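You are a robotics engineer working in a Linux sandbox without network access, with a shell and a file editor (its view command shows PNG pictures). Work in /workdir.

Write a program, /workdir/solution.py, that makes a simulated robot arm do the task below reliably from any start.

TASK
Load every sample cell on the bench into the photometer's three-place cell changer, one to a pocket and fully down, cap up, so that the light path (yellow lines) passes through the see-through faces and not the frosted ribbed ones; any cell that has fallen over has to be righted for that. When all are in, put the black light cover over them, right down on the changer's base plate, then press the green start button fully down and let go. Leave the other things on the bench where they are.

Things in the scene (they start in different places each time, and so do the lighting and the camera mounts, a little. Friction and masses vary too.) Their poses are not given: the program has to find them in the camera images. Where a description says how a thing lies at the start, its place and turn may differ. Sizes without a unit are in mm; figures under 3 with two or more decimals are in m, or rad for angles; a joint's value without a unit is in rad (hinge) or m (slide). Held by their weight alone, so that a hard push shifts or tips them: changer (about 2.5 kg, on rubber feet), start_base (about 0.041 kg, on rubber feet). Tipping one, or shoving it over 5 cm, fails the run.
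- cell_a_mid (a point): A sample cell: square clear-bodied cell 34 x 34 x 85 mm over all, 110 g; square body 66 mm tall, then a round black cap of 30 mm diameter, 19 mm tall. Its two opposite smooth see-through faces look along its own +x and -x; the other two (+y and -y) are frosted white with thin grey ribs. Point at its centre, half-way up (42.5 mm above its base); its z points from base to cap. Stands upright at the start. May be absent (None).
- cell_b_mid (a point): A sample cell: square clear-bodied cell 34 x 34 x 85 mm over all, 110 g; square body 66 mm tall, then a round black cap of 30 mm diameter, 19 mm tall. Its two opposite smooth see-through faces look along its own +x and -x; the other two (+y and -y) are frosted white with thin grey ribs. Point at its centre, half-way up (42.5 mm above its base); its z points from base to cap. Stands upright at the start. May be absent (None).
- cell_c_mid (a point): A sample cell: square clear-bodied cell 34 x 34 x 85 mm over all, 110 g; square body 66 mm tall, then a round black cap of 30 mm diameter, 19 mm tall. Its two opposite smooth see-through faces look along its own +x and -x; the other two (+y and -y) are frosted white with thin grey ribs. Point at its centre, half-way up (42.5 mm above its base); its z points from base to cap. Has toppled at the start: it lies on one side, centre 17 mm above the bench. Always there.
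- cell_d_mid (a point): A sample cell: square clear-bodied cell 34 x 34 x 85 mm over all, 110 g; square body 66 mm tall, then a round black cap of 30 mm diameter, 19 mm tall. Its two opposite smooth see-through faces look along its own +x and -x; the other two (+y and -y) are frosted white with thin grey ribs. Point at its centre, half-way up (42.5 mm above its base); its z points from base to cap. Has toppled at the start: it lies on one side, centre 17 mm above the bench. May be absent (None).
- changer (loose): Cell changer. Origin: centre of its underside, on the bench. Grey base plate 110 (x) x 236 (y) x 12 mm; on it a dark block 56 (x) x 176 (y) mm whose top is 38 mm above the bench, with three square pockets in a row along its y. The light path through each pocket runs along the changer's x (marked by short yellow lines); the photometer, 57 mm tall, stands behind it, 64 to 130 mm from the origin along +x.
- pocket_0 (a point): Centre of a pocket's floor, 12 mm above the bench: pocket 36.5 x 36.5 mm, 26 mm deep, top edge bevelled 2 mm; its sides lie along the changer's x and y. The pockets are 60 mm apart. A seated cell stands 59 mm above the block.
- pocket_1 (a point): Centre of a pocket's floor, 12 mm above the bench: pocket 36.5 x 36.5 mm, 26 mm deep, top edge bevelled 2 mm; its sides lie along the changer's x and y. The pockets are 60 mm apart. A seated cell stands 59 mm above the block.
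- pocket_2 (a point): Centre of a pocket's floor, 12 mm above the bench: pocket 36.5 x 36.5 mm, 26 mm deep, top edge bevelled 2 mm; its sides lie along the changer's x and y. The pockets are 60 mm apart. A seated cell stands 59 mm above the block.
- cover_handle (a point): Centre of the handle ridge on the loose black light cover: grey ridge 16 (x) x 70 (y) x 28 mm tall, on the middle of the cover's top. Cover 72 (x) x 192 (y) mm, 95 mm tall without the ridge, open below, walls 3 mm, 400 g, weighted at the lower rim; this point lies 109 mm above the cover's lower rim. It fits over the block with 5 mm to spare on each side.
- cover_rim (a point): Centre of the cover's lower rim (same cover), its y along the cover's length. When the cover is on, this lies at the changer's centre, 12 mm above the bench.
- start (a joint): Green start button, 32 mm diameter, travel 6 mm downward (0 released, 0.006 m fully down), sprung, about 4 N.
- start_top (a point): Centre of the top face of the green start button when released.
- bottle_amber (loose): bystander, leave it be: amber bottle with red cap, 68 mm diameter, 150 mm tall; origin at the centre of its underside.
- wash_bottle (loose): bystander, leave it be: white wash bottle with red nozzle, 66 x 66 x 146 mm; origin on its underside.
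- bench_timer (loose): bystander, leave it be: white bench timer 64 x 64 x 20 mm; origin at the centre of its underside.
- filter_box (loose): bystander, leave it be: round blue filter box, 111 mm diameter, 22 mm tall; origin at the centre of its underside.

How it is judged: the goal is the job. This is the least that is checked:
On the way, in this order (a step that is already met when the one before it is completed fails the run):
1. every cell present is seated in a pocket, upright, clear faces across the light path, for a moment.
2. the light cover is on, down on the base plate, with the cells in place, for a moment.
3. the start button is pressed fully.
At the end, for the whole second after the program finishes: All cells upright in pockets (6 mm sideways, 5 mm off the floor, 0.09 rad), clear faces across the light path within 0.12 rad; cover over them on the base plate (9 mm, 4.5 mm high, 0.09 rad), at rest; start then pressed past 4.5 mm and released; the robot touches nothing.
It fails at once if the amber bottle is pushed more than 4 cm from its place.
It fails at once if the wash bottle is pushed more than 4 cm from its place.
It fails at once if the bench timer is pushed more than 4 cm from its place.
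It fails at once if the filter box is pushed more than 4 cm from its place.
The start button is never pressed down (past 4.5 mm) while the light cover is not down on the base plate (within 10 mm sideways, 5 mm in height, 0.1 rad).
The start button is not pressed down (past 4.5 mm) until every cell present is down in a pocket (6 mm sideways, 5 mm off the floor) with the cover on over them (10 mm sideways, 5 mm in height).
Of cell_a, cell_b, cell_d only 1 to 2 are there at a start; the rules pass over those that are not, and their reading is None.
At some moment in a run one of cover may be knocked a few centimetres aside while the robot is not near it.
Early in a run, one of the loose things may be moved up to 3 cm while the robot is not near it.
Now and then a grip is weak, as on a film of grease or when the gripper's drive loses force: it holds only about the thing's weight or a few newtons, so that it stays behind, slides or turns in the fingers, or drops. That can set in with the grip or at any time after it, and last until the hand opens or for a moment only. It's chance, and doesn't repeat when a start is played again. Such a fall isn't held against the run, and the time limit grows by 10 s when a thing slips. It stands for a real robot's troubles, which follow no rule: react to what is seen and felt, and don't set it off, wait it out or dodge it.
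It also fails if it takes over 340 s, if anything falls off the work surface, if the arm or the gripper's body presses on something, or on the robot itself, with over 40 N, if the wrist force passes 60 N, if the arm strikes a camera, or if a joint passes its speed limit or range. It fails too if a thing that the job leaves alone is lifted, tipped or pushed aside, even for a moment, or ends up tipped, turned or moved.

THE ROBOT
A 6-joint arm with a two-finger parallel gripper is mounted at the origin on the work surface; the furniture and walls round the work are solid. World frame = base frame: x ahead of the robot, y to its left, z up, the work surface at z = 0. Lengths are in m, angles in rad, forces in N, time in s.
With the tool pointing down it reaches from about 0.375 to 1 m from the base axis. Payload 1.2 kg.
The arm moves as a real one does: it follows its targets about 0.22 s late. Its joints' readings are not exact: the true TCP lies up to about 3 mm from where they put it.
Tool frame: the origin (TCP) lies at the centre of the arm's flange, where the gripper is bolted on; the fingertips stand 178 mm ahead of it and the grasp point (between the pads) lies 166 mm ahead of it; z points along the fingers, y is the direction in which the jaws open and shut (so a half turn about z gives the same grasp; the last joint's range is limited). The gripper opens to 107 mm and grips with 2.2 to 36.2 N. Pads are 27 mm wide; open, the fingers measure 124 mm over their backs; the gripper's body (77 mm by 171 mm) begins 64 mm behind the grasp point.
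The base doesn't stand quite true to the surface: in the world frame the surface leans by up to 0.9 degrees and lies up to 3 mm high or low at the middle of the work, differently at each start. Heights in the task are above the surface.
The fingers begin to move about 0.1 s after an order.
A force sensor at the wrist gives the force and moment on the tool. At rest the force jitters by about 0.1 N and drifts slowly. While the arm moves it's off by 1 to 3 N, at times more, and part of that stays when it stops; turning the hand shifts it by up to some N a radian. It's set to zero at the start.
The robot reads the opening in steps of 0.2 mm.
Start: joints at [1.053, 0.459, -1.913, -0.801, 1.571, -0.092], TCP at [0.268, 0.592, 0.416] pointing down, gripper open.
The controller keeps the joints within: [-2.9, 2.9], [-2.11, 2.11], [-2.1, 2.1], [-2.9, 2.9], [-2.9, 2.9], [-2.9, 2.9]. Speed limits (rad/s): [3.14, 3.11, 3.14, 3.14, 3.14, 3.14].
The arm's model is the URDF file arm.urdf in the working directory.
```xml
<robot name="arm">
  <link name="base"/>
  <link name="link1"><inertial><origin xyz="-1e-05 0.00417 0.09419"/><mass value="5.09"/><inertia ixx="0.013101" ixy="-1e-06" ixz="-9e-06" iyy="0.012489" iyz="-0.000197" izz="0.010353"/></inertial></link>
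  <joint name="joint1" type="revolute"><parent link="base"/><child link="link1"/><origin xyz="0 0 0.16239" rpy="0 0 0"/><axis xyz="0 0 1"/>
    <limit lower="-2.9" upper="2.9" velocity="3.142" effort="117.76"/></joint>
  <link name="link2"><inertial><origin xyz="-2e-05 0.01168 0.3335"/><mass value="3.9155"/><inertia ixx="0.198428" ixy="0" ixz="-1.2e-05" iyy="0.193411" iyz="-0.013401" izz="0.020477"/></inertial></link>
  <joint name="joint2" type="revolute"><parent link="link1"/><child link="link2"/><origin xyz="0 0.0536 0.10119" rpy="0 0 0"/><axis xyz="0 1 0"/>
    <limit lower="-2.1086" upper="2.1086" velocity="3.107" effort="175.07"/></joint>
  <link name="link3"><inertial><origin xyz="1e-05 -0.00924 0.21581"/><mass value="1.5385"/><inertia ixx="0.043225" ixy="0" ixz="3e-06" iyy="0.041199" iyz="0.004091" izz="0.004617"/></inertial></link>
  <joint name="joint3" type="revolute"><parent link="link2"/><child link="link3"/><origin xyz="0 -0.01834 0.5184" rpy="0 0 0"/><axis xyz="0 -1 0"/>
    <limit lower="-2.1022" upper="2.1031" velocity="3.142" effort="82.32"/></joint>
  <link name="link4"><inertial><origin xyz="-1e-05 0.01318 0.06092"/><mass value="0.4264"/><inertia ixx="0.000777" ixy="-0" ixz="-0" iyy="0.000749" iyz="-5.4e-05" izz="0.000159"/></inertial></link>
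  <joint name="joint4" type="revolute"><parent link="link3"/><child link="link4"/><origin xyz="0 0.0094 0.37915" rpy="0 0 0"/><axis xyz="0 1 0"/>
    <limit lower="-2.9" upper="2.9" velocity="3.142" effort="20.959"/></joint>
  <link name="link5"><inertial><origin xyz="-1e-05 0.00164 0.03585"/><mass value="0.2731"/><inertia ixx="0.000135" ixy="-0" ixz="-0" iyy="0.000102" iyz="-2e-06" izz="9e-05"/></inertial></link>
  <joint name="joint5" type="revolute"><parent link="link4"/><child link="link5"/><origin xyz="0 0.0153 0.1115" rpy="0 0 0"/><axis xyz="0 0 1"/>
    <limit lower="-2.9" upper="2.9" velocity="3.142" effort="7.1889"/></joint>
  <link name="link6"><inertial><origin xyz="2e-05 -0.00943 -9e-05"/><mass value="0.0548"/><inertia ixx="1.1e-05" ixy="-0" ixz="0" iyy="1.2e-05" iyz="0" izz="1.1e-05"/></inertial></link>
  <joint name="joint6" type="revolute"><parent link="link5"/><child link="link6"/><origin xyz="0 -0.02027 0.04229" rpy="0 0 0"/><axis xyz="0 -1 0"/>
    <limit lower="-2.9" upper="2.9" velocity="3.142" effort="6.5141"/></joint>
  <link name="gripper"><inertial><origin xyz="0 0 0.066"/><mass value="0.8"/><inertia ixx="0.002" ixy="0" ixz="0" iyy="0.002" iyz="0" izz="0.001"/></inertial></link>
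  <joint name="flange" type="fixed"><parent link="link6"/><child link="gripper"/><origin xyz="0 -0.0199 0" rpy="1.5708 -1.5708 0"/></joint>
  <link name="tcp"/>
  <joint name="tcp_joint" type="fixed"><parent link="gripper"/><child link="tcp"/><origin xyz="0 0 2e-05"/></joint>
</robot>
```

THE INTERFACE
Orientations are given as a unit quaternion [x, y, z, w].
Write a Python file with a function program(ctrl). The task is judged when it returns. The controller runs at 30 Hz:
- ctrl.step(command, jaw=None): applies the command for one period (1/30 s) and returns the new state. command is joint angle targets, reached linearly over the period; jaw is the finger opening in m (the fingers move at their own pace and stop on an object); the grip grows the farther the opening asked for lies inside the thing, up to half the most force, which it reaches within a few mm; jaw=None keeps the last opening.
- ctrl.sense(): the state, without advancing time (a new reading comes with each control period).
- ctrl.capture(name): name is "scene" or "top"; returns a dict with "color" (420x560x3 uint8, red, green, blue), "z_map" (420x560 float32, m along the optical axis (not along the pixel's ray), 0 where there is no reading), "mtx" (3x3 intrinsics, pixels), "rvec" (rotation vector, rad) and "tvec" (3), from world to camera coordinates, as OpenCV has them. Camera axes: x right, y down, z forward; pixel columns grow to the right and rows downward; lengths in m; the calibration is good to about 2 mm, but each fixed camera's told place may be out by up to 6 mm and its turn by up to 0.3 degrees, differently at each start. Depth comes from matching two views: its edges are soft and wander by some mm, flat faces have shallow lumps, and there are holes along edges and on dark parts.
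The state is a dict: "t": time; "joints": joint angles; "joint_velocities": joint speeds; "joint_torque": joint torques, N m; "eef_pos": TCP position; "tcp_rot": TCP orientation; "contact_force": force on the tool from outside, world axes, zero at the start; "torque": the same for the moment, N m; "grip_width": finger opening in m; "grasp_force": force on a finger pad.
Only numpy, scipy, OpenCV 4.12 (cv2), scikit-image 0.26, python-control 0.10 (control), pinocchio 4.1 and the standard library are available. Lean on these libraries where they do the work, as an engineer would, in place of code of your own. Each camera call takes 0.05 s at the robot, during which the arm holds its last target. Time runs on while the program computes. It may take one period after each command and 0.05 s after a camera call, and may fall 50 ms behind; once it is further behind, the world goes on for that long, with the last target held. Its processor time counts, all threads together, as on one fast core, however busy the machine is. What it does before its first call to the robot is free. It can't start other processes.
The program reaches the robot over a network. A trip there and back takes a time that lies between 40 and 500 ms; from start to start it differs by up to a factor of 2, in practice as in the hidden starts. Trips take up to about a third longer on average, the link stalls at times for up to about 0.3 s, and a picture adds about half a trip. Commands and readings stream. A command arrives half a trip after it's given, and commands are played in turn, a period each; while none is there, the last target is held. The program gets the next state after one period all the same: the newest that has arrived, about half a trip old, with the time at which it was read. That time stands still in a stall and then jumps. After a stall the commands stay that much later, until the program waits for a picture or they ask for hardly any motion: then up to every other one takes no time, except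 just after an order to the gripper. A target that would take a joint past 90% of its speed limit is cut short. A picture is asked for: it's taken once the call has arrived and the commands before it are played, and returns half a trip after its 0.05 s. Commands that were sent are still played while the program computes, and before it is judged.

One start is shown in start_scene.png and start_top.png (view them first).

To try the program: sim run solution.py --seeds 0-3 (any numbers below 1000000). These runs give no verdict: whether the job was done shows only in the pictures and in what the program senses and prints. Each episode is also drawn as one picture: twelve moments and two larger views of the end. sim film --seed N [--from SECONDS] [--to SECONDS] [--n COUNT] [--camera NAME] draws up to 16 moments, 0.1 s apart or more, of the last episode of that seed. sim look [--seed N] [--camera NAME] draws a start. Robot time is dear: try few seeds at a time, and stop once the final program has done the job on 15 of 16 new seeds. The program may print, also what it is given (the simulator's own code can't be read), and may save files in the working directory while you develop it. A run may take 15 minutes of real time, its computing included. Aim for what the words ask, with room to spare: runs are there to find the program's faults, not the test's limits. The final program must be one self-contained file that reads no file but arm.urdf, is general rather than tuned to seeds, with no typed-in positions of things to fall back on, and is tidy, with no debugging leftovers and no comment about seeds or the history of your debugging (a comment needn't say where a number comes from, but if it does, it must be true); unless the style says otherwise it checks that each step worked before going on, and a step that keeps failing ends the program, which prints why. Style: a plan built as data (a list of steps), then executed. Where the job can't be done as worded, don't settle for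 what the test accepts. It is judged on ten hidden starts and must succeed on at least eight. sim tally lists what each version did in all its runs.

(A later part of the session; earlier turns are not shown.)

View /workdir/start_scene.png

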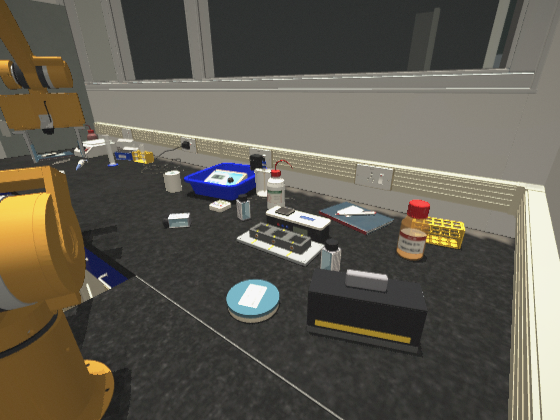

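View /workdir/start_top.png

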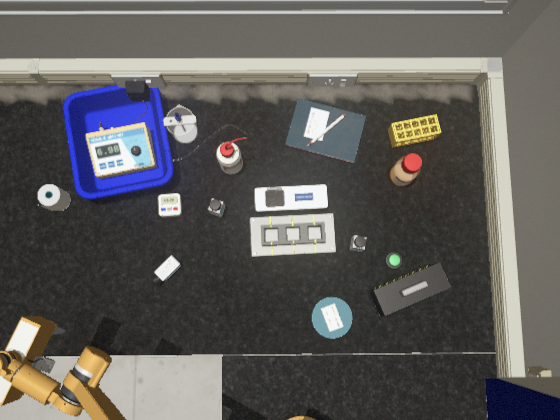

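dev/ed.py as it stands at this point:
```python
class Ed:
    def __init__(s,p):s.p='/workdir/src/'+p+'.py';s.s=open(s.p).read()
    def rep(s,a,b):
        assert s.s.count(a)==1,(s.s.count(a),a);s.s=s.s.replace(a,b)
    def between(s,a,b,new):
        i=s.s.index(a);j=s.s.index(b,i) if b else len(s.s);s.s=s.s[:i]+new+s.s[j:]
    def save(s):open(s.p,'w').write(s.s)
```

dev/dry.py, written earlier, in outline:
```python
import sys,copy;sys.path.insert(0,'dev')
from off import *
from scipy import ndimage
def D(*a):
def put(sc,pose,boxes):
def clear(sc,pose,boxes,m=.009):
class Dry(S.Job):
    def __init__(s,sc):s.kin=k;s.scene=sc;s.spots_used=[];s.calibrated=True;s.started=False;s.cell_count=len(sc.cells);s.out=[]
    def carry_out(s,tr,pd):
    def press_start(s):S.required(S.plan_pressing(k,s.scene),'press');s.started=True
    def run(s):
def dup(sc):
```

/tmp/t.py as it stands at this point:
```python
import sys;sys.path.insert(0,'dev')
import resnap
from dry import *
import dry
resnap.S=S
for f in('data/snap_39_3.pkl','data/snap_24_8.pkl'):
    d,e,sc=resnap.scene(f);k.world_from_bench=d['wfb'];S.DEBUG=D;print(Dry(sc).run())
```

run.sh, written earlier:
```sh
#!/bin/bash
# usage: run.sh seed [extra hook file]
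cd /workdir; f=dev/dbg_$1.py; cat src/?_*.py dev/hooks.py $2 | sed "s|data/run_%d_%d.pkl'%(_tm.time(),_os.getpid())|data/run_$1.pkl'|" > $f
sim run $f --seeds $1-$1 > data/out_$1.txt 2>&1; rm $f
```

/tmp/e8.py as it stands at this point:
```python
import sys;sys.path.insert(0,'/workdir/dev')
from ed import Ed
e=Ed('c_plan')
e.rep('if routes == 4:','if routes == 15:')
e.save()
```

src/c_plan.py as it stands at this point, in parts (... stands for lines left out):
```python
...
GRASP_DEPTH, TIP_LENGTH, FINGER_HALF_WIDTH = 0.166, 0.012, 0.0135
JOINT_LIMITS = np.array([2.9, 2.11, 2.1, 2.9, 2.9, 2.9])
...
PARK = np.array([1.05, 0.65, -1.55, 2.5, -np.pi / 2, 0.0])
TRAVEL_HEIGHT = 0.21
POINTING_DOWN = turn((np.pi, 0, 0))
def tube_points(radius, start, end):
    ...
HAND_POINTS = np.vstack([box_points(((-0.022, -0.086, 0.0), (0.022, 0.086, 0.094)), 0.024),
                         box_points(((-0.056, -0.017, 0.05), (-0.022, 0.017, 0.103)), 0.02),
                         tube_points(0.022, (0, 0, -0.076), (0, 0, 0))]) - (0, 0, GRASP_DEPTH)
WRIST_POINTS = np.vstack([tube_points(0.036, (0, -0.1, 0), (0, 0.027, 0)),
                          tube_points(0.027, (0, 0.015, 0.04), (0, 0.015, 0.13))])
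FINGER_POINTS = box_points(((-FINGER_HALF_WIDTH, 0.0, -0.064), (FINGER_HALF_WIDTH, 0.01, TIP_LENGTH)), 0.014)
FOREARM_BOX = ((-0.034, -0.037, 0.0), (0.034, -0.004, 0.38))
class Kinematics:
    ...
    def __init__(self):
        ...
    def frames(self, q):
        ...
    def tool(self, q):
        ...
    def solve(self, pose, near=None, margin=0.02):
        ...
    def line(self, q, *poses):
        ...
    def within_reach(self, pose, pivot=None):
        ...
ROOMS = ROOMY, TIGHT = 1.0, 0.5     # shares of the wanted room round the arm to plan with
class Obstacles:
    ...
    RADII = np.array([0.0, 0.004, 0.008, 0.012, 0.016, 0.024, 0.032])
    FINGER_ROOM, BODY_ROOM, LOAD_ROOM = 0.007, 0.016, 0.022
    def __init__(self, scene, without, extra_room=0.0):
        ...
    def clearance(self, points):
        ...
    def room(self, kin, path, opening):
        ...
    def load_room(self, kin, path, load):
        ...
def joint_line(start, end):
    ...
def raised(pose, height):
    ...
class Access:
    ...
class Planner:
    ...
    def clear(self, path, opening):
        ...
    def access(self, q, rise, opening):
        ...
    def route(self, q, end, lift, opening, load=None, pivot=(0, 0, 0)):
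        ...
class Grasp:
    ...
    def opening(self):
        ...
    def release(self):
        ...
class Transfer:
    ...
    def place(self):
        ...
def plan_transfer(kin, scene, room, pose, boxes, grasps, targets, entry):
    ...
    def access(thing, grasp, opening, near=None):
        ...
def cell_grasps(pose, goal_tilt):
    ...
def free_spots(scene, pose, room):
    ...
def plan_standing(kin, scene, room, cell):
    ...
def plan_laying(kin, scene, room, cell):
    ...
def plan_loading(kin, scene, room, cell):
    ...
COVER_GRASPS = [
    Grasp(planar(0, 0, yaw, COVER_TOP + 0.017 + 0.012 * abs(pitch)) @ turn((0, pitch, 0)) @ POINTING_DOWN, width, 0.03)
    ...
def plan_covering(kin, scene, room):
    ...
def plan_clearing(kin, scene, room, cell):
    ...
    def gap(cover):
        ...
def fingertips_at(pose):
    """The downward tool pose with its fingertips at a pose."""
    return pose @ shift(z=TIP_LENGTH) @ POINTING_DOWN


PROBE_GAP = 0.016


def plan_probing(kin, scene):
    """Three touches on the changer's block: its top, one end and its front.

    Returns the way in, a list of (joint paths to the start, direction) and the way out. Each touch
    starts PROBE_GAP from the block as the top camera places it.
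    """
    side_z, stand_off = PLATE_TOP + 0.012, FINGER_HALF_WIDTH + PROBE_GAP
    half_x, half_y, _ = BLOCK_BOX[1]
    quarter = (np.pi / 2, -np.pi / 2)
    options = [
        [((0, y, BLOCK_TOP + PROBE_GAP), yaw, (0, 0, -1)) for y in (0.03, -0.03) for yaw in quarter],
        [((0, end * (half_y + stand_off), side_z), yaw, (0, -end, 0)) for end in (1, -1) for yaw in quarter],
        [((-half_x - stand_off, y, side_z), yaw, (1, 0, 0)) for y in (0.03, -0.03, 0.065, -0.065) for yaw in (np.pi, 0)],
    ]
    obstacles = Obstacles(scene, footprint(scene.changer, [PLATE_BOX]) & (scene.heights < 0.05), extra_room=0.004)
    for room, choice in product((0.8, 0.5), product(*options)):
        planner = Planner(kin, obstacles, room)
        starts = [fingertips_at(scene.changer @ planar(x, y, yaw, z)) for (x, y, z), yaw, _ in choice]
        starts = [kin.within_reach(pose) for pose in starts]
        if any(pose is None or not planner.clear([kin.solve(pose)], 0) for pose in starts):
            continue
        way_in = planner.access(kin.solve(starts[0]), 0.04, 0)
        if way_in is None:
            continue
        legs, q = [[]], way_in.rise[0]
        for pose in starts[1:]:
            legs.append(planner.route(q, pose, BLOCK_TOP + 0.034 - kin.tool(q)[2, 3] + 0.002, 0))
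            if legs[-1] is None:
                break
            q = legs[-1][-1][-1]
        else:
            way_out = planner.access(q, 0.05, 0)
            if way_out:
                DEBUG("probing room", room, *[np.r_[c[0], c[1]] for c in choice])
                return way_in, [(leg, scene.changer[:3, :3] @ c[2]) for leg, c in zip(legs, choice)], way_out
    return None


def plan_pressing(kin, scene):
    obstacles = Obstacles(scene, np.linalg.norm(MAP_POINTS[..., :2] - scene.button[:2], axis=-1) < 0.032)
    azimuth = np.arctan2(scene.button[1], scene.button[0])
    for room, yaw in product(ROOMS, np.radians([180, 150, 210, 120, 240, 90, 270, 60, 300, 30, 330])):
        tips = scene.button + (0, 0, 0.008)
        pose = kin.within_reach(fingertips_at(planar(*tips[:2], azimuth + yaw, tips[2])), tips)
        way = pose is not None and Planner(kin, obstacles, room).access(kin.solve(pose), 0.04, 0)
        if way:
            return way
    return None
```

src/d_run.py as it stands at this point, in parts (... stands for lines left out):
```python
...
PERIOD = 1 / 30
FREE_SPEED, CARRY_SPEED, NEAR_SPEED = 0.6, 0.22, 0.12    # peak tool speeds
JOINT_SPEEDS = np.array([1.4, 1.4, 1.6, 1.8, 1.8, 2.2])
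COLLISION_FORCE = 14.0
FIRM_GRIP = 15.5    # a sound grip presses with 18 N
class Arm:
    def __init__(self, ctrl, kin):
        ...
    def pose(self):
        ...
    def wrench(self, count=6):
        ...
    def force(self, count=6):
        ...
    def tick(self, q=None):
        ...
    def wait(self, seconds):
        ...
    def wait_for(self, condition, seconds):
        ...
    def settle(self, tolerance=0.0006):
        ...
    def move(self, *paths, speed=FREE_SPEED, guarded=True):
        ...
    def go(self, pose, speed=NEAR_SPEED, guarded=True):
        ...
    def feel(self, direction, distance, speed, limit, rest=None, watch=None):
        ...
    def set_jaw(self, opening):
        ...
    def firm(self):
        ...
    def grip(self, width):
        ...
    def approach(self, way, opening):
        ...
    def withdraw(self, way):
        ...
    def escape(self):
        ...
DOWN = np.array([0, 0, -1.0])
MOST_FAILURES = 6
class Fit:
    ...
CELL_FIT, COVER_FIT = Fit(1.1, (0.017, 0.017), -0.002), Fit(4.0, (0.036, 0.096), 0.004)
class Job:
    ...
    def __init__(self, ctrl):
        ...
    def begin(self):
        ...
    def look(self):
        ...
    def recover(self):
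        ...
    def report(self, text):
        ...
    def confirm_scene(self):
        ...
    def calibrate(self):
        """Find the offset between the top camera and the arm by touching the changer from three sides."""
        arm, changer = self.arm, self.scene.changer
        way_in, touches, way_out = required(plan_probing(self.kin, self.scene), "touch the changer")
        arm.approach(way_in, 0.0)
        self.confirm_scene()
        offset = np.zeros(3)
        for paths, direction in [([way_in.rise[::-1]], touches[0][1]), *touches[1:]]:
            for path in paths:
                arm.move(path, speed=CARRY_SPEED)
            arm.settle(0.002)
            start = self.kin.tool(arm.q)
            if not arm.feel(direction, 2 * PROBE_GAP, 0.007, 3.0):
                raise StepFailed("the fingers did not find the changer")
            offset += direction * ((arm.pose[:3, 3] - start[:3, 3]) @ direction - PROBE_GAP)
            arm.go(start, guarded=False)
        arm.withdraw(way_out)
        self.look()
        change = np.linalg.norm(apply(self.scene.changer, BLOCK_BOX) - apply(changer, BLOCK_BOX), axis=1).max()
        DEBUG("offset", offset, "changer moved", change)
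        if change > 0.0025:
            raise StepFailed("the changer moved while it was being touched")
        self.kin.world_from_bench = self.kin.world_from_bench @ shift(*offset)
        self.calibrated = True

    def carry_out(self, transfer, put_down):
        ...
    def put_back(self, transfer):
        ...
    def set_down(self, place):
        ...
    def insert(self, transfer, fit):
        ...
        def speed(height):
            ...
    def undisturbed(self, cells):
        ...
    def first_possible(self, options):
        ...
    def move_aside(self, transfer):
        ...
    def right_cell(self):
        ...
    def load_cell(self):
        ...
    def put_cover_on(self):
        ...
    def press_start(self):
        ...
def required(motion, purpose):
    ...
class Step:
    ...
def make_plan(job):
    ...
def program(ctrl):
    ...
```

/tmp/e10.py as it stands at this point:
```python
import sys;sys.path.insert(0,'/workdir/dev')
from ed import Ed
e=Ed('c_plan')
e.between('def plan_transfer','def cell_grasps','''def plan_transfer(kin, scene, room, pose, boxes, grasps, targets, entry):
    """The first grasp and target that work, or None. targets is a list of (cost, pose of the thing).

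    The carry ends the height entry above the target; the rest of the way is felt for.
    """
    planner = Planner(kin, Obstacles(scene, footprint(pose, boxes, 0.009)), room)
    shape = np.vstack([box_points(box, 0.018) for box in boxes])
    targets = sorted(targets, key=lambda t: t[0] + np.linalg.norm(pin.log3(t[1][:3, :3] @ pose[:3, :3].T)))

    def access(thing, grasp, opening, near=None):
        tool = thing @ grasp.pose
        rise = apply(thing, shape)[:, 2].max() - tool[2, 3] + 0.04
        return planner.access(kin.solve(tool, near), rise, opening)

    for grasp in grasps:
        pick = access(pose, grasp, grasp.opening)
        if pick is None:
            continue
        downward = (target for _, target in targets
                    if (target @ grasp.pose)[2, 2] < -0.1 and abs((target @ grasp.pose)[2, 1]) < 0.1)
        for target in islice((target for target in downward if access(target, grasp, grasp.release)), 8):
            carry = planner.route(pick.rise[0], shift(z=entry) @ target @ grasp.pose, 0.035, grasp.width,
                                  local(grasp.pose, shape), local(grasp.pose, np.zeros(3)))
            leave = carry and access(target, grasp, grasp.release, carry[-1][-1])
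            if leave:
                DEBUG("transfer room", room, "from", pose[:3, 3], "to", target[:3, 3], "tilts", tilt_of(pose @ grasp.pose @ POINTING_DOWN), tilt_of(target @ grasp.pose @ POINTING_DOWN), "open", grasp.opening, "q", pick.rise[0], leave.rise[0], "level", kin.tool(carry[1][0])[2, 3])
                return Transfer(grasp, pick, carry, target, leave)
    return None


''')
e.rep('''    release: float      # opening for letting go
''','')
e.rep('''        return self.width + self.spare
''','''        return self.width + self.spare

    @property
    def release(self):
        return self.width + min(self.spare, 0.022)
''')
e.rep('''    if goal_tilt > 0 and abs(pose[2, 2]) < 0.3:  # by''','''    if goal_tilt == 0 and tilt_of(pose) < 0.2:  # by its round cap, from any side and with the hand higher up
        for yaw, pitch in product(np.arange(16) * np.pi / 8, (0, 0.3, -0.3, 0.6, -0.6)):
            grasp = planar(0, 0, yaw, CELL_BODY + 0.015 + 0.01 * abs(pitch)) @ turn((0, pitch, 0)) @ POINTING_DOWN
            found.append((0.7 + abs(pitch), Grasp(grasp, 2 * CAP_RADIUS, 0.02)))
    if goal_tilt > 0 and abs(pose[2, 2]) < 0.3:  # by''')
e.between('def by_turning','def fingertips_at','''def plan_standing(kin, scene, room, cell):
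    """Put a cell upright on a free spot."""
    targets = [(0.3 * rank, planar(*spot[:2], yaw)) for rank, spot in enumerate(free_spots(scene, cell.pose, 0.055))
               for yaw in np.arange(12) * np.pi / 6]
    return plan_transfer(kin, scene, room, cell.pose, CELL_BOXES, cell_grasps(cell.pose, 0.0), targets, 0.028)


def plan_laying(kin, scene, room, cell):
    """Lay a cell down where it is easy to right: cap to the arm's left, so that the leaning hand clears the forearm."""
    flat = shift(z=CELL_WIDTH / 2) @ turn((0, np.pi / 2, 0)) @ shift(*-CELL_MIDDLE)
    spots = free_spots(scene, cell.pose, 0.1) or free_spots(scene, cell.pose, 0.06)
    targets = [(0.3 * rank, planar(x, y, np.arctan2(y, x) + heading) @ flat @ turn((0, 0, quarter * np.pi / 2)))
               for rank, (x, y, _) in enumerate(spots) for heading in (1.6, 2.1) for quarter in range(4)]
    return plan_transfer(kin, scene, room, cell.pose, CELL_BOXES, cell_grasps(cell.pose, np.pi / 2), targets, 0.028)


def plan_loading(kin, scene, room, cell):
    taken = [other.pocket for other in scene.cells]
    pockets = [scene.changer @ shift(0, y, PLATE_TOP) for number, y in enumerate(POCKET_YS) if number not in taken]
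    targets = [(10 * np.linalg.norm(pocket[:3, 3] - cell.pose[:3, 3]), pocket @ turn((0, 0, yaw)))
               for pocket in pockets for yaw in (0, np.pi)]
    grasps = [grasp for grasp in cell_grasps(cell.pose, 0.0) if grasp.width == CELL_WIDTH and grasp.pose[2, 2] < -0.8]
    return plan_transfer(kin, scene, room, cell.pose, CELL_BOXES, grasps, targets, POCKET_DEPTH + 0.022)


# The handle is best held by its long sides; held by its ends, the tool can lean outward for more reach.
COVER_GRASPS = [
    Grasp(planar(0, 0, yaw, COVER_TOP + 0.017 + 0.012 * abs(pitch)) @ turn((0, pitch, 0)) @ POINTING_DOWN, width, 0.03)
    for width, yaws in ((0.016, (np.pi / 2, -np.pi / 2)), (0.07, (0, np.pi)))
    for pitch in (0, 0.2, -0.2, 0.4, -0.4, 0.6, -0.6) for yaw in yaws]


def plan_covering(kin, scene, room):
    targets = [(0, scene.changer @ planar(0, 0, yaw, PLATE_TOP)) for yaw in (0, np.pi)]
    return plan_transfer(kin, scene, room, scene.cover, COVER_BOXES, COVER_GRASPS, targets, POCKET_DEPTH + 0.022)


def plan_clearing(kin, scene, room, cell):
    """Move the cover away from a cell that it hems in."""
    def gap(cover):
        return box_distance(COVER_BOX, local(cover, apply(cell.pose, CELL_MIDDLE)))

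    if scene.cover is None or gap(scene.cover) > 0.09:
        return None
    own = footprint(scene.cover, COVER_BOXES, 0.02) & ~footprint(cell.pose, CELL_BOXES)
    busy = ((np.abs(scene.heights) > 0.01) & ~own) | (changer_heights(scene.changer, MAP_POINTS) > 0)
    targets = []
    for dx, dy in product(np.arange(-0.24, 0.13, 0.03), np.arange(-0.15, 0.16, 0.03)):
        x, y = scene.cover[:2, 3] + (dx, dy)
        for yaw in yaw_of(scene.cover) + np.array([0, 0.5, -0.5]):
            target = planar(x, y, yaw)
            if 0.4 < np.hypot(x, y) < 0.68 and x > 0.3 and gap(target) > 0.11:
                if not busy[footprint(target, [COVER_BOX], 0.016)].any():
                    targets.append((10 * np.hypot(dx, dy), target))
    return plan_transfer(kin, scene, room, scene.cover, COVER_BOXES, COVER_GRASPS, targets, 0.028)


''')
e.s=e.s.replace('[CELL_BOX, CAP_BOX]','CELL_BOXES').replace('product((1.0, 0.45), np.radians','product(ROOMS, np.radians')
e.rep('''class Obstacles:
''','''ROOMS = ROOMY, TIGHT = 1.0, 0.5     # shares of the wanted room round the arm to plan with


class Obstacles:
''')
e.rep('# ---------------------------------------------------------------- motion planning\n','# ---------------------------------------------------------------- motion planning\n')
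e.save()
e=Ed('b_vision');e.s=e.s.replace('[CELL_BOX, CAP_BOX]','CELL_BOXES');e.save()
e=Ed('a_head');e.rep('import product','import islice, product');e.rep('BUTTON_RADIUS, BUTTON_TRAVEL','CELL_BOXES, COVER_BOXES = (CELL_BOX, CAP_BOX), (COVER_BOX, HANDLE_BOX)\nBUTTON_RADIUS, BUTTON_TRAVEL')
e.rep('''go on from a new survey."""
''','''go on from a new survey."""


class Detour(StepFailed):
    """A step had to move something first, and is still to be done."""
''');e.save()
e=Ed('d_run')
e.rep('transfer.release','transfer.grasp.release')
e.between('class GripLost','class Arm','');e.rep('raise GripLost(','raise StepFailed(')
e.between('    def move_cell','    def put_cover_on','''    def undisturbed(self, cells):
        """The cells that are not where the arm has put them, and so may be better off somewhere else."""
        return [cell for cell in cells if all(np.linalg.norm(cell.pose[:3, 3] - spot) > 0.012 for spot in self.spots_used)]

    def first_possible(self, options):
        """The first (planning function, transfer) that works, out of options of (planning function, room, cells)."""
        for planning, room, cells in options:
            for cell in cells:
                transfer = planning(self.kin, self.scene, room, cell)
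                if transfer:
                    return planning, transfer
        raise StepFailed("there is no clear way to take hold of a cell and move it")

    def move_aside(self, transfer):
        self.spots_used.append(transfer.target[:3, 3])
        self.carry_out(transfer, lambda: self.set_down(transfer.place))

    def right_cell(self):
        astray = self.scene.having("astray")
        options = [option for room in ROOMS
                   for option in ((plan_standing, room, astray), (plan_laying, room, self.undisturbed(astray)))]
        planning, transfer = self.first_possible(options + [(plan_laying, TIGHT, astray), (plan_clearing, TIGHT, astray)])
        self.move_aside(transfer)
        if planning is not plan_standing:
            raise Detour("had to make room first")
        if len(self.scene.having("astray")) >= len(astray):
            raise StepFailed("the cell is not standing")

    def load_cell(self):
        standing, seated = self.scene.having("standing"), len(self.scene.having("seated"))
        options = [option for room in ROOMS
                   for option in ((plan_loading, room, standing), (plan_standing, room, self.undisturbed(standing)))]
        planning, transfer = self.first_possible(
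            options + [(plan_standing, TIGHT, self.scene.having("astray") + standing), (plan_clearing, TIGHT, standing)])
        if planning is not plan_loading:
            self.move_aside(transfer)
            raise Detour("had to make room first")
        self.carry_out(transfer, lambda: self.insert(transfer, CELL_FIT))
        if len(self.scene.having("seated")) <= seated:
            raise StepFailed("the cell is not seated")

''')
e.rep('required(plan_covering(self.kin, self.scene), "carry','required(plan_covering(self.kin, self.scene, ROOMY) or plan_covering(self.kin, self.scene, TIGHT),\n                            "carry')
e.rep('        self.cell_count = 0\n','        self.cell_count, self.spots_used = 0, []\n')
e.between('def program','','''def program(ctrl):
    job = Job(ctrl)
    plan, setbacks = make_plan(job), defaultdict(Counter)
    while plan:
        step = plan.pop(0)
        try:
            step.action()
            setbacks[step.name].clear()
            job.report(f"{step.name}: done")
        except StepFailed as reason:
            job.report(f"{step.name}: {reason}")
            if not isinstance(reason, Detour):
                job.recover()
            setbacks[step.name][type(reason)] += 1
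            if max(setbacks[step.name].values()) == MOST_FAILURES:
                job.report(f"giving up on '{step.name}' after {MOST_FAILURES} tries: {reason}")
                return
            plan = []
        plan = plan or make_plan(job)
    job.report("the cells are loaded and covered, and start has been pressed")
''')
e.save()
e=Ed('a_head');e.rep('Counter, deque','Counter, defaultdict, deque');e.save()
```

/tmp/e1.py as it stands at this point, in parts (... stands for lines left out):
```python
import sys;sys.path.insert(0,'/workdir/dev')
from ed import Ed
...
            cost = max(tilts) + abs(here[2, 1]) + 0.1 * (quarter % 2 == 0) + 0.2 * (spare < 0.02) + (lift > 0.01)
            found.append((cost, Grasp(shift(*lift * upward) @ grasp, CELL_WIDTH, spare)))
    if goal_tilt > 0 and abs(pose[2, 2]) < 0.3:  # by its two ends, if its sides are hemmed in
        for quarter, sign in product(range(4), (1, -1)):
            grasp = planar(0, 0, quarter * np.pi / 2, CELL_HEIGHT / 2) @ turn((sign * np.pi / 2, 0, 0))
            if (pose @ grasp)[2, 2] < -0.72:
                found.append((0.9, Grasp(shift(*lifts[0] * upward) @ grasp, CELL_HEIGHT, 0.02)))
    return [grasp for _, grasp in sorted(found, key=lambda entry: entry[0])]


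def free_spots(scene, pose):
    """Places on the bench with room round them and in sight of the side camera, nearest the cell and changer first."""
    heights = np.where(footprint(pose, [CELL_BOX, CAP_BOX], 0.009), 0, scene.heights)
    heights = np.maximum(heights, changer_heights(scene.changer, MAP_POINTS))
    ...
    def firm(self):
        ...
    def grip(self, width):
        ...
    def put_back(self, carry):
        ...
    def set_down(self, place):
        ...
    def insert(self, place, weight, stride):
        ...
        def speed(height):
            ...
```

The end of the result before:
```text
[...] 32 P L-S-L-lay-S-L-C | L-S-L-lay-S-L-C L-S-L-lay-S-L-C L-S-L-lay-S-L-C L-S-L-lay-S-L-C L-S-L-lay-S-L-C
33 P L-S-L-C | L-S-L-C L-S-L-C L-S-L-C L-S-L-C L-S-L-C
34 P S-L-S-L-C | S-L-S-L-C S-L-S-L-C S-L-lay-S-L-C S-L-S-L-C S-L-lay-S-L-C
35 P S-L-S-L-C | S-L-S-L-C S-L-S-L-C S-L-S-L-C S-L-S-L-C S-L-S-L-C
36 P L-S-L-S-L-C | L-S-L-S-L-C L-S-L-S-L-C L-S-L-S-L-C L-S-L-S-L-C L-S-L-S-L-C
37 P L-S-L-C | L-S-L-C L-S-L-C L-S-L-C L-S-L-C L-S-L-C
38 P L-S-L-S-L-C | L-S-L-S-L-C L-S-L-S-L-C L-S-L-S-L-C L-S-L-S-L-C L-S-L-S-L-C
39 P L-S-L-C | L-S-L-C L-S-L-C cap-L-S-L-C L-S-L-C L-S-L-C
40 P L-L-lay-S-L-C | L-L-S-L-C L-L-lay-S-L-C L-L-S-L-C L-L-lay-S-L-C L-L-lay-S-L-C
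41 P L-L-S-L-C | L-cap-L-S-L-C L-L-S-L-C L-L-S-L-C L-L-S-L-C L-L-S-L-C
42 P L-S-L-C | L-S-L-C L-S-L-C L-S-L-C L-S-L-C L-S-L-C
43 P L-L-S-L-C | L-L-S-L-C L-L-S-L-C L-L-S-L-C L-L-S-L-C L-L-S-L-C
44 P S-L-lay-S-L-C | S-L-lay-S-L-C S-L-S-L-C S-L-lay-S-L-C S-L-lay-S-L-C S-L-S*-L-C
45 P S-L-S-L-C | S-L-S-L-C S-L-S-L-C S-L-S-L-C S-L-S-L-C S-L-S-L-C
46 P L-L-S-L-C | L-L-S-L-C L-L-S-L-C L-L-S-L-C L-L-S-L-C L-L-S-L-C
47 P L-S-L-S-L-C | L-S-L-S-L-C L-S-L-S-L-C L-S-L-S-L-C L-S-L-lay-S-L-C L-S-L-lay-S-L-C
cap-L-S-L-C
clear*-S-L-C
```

```bash
cd /workdir; export OPENBLAS_NUM_THREADS=1; cat > /tmp/e11.py <<'E'
import sys;sys.path.insert(0,'/workdir/dev')
from ed import Ed
e=Ed('c_plan')
e.between('def plan_probing','def plan_pressing','''def plan_probing(kin, scene):
    """Touches on the changer's block: on its top, on one end if there is room, and on its front.

    Returns the way in, a list of (joint paths to the start, direction) and the way out; or None.
    Each touch starts PROBE_GAP from the block as the top camera places it.
    """
    side_z, stand_off = PLATE_TOP + 0.014, FINGER_HALF_WIDTH + PROBE_GAP
    half_x, half_y, _ = BLOCK_BOX[1]
    sideways = (np.pi / 2, -np.pi / 2)
    tops = [((0, y, BLOCK_TOP + PROBE_GAP), yaw, (0, 0, -1)) for y in (0.03, -0.03) for yaw in sideways]
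    ends = [((x, sign * (half_y + stand_off), side_z), yaw, (0, -sign, 0))
            for x in (0, -0.017, 0.017) for sign in (1, -1) for yaw in sideways]
    fronts = [((-half_x - stand_off, y, side_z), np.pi, (1, 0, 0)) for y in (0.03, -0.03, 0.065, -0.065)]
    obstacles = Obstacles(scene, footprint(scene.changer, [PLATE_BOX]) & (scene.heights < 0.05), extra_room=0.004)

    for kinds, room in product(((tops, ends, fronts), (tops, fronts)), (0.8, TIGHT)):
        planner = Planner(kin, obstacles, room)

        def usable(touches):
            for (x, y, z), yaw, direction in touches:
                start = kin.within_reach(fingertips_at(scene.changer @ planar(x, y, yaw, z)))
                if start is not None and planner.clear([kin.solve(start)], 0):
                    yield start, scene.changer[:3, :3] @ direction

        for (first, direction), *others in product(*map(usable, kinds)):
            way_in = planner.access(kin.solve(first), 0.04, 0)
            if way_in is None:
                continue
            touches, q = [([way_in.rise[::-1]], direction)], way_in.rise[0]
            for start, direction in others:
                paths = planner.route(q, start, BLOCK_TOP + 0.036 - kin.tool(q)[2, 3], 0)
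                if paths is None:
                    break
                touches.append((paths, direction))
                q = paths[-1][-1]
            else:
                way_out = planner.access(q, 0.05, 0)
                if way_out:
                    DEBUG("probing room", room, len(touches))
                    return way_in, touches, way_out
    return None


''')
e.save()
e=Ed('d_run');e.rep('in [([way_in.rise[::-1]], touches[0][1]), *touches[1:]]:','in touches:');e.save()
E
python3 /tmp/e11.py; cat > /tmp/t.py <<'E'
import sys;sys.path.insert(0,'dev')
from dry import *
e=S.Eyes(Fake(pickle.load(open(f'data/s11.pkl','rb'))));e.align();sc=e.survey();k.world_from_bench=e.world_from_bench
S.DEBUG=lambda *a:print(a[1:],end=' ') if a[0]=='probing room' else None
for j in range(14):
    s2=dup(sc);s2.cover=shove(s2,s2.cover,S.COVER_BOXES,.03,.075,.4,.02);print(bool(S.plan_probing(k,s2)),end='; ')
e=S.Eyes(Fake(pickle.load(open(f'data/s14.pkl','rb'))));e.align();sc=e.survey();k.world_from_bench=e.world_from_bench;S.DEBUG=D
c=max(sc.cells,key=lambda c:c.pose[1,3]);print('\n',c.pose[:3,3],c.pose[:3,2])
clear(sc,c.pose,CB);c.pose=S.shift(*(np.array([.58,.45,.017])-c.pose[:3,3]))@c.pose;put(sc,c.pose,CB)
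pl=S.Planner(k,S.Obstacles(sc,S.footprint(c.pose,CB,.009)),.5)
for g in S.cell_grasps(c.pose,np.pi/2)[:44:2]:
    t=c.pose@g.pose;q=k.solve(t);print(g.width,np.round(t[:3,2],2),None if q is None else (np.round(q,2),round(pl.obstacles.room(k,[q],g.opening),2),pl.access(q,.05,g.opening) is not None))
E
python3 /tmp/t.py
```

```text
(0.5, 3) True; (0.5, 3) True; (0.5, 3) True; (0.8, 3) True; (0.5, 3) True; (0.5, 3) True; (0.5, 3) True; (0.5, 3) True; (0.8, 2) True; (0.5, 3) True; (0.8, 3) True; (0.8, 2) True; (0.5, 3) True; (0.5, 3) True; 
 [0.5666 0.4335 0.017 ] [-0.7439  0.6683  0.    ]
0.034 [ 0.  0. -1.] (array([ 0.64,  1.45, -0.4 ,  2.86, -1.56, -1.77]), np.float64(7.49), True)
0.034 [ 0.  0. -1.] (array([ 0.64,  1.45, -0.4 ,  2.86, -1.56, -1.77]), np.float64(7.49), True)
0.034 [ 0.19 -0.17 -0.97] (array([ 0.71,  1.43, -0.45,  2.8 , -1.3 , -1.7 ]), np.float64(7.35), True)
0.034 [-0.19  0.17 -0.97] None
0.034 [ 0.19 -0.17 -0.97] (array([ 0.71,  1.43, -0.45,  2.8 , -1.3 , -1.7 ]), np.float64(7.35), True)
0.034 [-0.19  0.17 -0.97] None
0.034 [-0.37  0.33 -0.87] None
0.034 [ 0.37 -0.33 -0.87] (array([ 0.78,  1.46, -0.44,  2.78, -1.04, -1.64]), np.float64(6.07), True)
0.034 [-0.37  0.33 -0.87] None
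0.034 [ 0.37 -0.33 -0.87] (array([ 0.78,  1.46, -0.44,  2.78, -1.04,  1.5 ]), np.float64(6.07), True)
0.034 [-0.53  0.47 -0.71] None
0.034 [ 0.53 -0.47 -0.71] (array([ 0.84,  1.53, -0.38,  2.81, -0.78,  1.57]), 0.0, False)
0.085 [-0.  0. -1.] None
0.034 [-0.53  0.47 -0.71] None
0.034 [ 0.53 -0.47 -0.71] (array([ 0.84,  1.53, -0.38,  2.81, -0.78,  1.57]), 0.0, False)
0.034 [ 0.  0. -1.] (array([ 0.64,  1.43, -0.41,  2.87, -1.56, -1.77]), np.float64(8.27), True)
0.034 [ 0.64 -0.58 -0.5 ] None
0.034 [-0.64  0.58 -0.5 ] None
0.034 [ 0.  0. -1.] (array([ 0.64,  1.43, -0.41,  2.87, -1.56,  1.37]), np.float64(8.27), True)
0.034 [ 0.64 -0.58 -0.5 ] None
0.034 [-0.64  0.58 -0.5 ] None
0.034 [ 0.19 -0.17 -0.97] (array([ 0.71,  1.41, -0.46,  2.81, -1.3 , -1.7 ]), np.float64(8.13), True)
```

```bash
cd /workdir; cat >> /tmp/t.py <<'E'
print('lay',S.plan_laying(k,sc,1.,c) is not None, S.plan_laying(k,sc,.5,c) is not None)
for dx,dy in((.01,.01),(.015,.02),(.02,0),(0,.02),(.025,.025)):
  for yaw in(-.2,0,.2):
    s2=dup(sc);c2=max(s2.cells,key=lambda c:c.pose[1,3]);clear(s2,c2.pose,CB);c2.pose=S.shift(dx,dy)@S.turn((0,0,yaw),c2.pose[:3,3])@c2.pose;put(s2,c2.pose,CB)
    print(round(np.hypot(*S.apply(c2.pose,S.CELL_MIDDLE)[:2]),3),yaw,S.plan_standing(k,s2,1.,c2) is not None,S.plan_laying(k,s2,1.,c2) is not None)
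E
python3 /tmp/t.py | tail -16
```

```text
lay True True
0.75 -0.2 False False
0.742 0 False False
0.734 0.2 True True
0.761 -0.2 False False
0.752 0 False False
0.744 0.2 True True
0.751 -0.2 False False
0.743 0 True True
0.735 0.2 True True
0.75 -0.2 False False
0.741 0 False False
0.733 0.2 True True
0.771 -0.2 False False
0.763 0 False False
0.755 0.2 True True
```

```bash
cd /workdir; export OPENBLAS_NUM_THREADS=1; cat > /tmp/e12.py <<'E'
import sys;sys.path.insert(0,'/workdir/dev')
from ed import Ed
e=Ed('c_plan')
e.between("    if goal_tilt > 0 and abs(pose[2, 2]) < 0.3:","    return [grasp for _, grasp in sorted",'''    if goal_tilt > 0 and abs(pose[2, 2]) < 0.3:  # by its two ends, if its sides are hemmed in or too far out
        for roll, sign in product(np.arange(16) * np.pi / 8, (1, -1)):
            grasp = planar(0, 0, roll, CELL_HEIGHT / 2) @ turn((sign * np.pi / 2, 0, 0))
            tilt = tilt_of(pose @ grasp @ POINTING_DOWN)
            if tilt < 0.8:
                found.append((0.9 + tilt, Grasp(shift(*lifts[0] * upward) @ grasp, CELL_HEIGHT, 0.02)))
''')
e.save()
E
python3 /tmp/e12.py; python3 /tmp/t.py | tail -15 | awk '{print $4}' | sort | uniq -c
cat > dev/x_force.py <<'E'
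_ps,_cg,_F=plan_standing,cell_grasps,{'n':0}
_rc=Job.right_cell
def _right(self):
    global cell_grasps
    _F['n']+=1;c=self.scene.having('astray')[0]
    if _F['n']==1:
        cell_grasps=lambda p,g:[x for x in _cg(p,g) if x.width>.08 and tilt_of(p@x.pose@POINTING_DOWN)>.2]
        tr=plan_laying(self.kin,self.scene,1.,c);cell_grasps=_cg
        self.move_aside(tr);raise Detour('forced end grasp')
    if _F['n']==2:
        fake=Cell(self.scene.cover@planar(-.06,.06,0),'standing',None)
        self.move_aside(plan_clearing(self.kin,self.scene,TIGHT,fake));raise Detour('forced clearing')
    _rc(self)
Job.right_cell=_right
E
dev/run.sh 39 & dev/run.sh 20 dev/x_force.py & wait; for s in 39 20; do grep -vE "align|^1 run|printed:|offset|   seated|cover\?" data/out_$s.txt | sed -E 's/ q \[.*level/ level/; s/^ +/  /' | uniq | cut -c1-170; done
```

```text
     15 True
seed 39: ran (136.37 s, 4.42 s of it while the program computed)
  peaks (forces smoothed over 0.04 s; joint_speed as a share of its limit): {'wrist_N': 13.83, 'joint_speed': 0.7}
  survey [('astray', [0.593, 0.318, 0.017]), ('standing', [0.664, 0.224, 0.0])] cover [-0.014  -0.3857  0.    ] False
  2.6 s  survey the bench: done
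  probing room 0.8 3
  gone 77 52
  7.6 s  touch the changer: something has moved since the survey
  survey [('astray', [0.593, 0.318, 0.017]), ('standing', [0.683, 0.223, 0.0])] cover [-0.014  -0.3857  0.    ] False
  probing room 0.8 3
  survey [('astray', [0.593, 0.318, 0.017]), ('standing', [0.684, 0.223, 0.0])] cover [-0.014  -0.3857  0.    ] False
  32.6 s  touch the changer: done
  transfer room 1.0 from [0.6835 0.2231 0.    ] to [0.6   0.228 0.   ] tilts 0.0 0.0 open 0.05 level 0.2233
  grip 39.3 0.0295 18.0988
  set down True 0.0005
  survey [('astray', [0.593, 0.318, 0.017]), ('standing', [0.6, 0.228, -0.0])] cover [-0.014  -0.3857  0.    ] False
  50.2 s  load a cell: had to make room first
  transfer room 1.0 from [ 0.5997  0.2277 -0.    ] to [0.5927 0.0845 0.012 ] tilts 0.0 0.0 open 0.064 level 0.116
  grip 56.3833 0.0339 18.0774
  insert 64.65 True height -0.0 push [ 1.0289  0.5008 10.4479] aside [0. 0.] grip 18.0772
  survey [('seated', [0.593, 0.084, 0.012]), ('astray', [0.593, 0.318, 0.017])] cover [-0.014  -0.3857  0.    ] False
  67.7 s  load a cell: done
  transfer room 1.0 from [0.5926 0.3183 0.017 ] to [0.592 0.232 0.   ] tilts 0.5236 1.0472 open 0.064 level 0.074
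  grip 73.7417 0.0339 18.0856
  set down True 0.0011
  survey [('seated', [0.593, 0.084, 0.012]), ('standing', [0.593, 0.231, -0.0])] cover [-0.014  -0.3857  0.    ] False
  83.0 s  right a cell: done
  transfer room 1.0 from [ 0.5926  0.2311 -0.    ] to [0.5881 0.0246 0.012 ] tilts 0.0 0.0 open 0.064 level 0.176
  grip 89.2417 0.034 18.0548
  insert 99.075 True height -0.0002 push [ 0.9944 -0.7434 10.7282] aside [0. 0.] grip 18.0561
  survey [('seated', [0.588, 0.025, 0.012]), ('seated', [0.593, 0.084, 0.012])] cover [-0.014  -0.3857  0.    ] False
  102.2 s  load a cell: done
  transfer room 1.0 from [ 0.5445 -0.3589  0.    ] to [0.5881 0.0246 0.012 ] tilts 0.2 0.2 open 0.046 level 0.2384
  grip 108.7333 0.0159 18.0586
  insert 119.2333 True height 0.0015 push [ 0.7869  0.8072 13.8925] aside [0. 0.] grip 18.0488
  survey [('seated', [0.588, 0.025, 0.012]), ('seated', [0.593, 0.084, 0.012])] cover [ 0.0001 -0.0004  0.012 ] True
  122.0 s  put the cover on: done
  travel 0.0061
  survey [('seated', [0.588, 0.025, 0.012]), ('seated', [0.593, 0.084, 0.012])] cover [-0.     -0.0004  0.012 ] True
  133.9 s  press start: done
  133.9 s  the cells are loaded and covered, and start has been pressed
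seed 39 drawn, picture: /workdir/pics/film_68_39.png
seed 20: ran (150.66 s, 4.52 s of it while the program computed)
  peaks (forces smoothed over 0.04 s; joint_speed as a share of its limit): {'wrist_N': 13.05, 'joint_speed': 0.69}
  survey [('astray', [0.476, 0.064, 0.017]), ('standing', [0.556, -0.189, 0.0])] cover [ 0.0115 -0.3724  0.    ] False
  2.5 s  survey the bench: done
  probing room 0.8 3
  gone 123 118
  7.3 s  touch the changer: something has moved since the survey
  survey [('astray', [0.476, 0.064, 0.017]), ('standing', [0.549, -0.209, 0.0])] cover [ 0.0115 -0.3724  0.    ] False
  probing room 0.8 3
  survey [('astray', [0.476, 0.064, 0.017]), ('standing', [0.549, -0.209, 0.0])] cover [ 0.0115 -0.3724  0.    ] False
  33.7 s  touch the changer: done
  transfer room 1.0 from [ 0.549  -0.2093  0.    ] to [ 0.6149 -0.0224  0.012 ] tilts 0.0 0.0 open 0.064 level 0.116
  grip 40.3417 0.0339 18.0998
  insert 48.8417 True height 0.0009 push [0.1243 0.0044 9.1203] aside [0. 0.] grip 18.0999
  survey [('seated', [0.615, -0.022, 0.012]), ('astray', [0.476, 0.064, 0.017])] cover [ 0.0115 -0.3724  0.    ] False
  52.0 s  load a cell: done
  transfer room 1.0 from [0.4764 0.0641 0.017 ] to [0.4871 0.0433 0.017 ] tilts 0.3927 0.3927 open 0.105 level 0.0575
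  grip 57.7333 0.085 18.0772
  set down True -0.0
  survey [('seated', [0.615, -0.022, 0.012]), ('astray', [0.487, 0.043, 0.017])] cover [ 0.0115 -0.3724  0.    ] False
  66.3 s  right a cell: forced end grasp
  transfer room 0.5 from [ 0.6298 -0.3346  0.    ] to [ 0.3898 -0.3046  0.    ] tilts 0.0 0.0 open 0.046 level 0.1941
  grip 72.9 0.0159 18.0695
  set down True 0.0007
  survey [('seated', [0.615, -0.022, 0.012]), ('astray', [0.487, 0.043, 0.017])] cover [-0.2252 -0.3398  0.    ] False
  83.5 s  right a cell: forced clearing
  transfer room 1.0 from [0.4873 0.0429 0.017 ] to [0.48 0.04 0.  ] tilts 0.7854 0.7854 open 0.064 level 0.074
  grip 89.5583 0.034 18.0548
  set down True -0.0004
  survey [('seated', [0.615, -0.022, 0.012]), ('standing', [0.482, 0.039, -0.0])] cover [-0.2252 -0.3399  0.    ] False
  99.1 s  right a cell: done
  transfer room 1.0 from [ 0.482   0.0386 -0.    ] to [0.6142 0.0376 0.012 ] tilts 0.0 0.0 open 0.064 level 0.116
  grip 105.0667 0.0339 18.0997
  insert 113.9667 False height -0.003 push [-1.2836 -0.4044  2.1721] aside [0. 0.] grip 18.0993
  survey [('seated', [0.615, -0.022, 0.012]), ('seated', [0.614, 0.038, 0.012])] cover [-0.2252 -0.3399  0.    ] False
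  117.1 s  load a cell: done
  transfer room 1.0 from [ 0.3928 -0.3047  0.    ] to [0.6143 0.0376 0.012 ] tilts 0.0 0.0 open 0.046 level 0.236
  grip 123.2167 0.0159 18.0889
  insert 134.05 True height 0.0012 push [ 0.1333  0.6208 15.6454] aside [0. 0.] grip 18.089
  survey [('seated', [0.615, -0.022, 0.012]), ('seated', [0.614, 0.038, 0.012])] cover [ 0.0013 -0.0003  0.012 ] True
  136.9 s  put the cover on: done
  travel 0.006
  survey [('seated', [0.615, -0.022, 0.012]), ('seated', [0.614, 0.038, 0.012])] cover [ 0.0013 -0.0003  0.012 ] True
  148.2 s  press start: done
  148.2 s  the cells are loaded and covered, and start has been pressed
seed 20 drawn, picture: /workdir/pics/film_69_20.png
```

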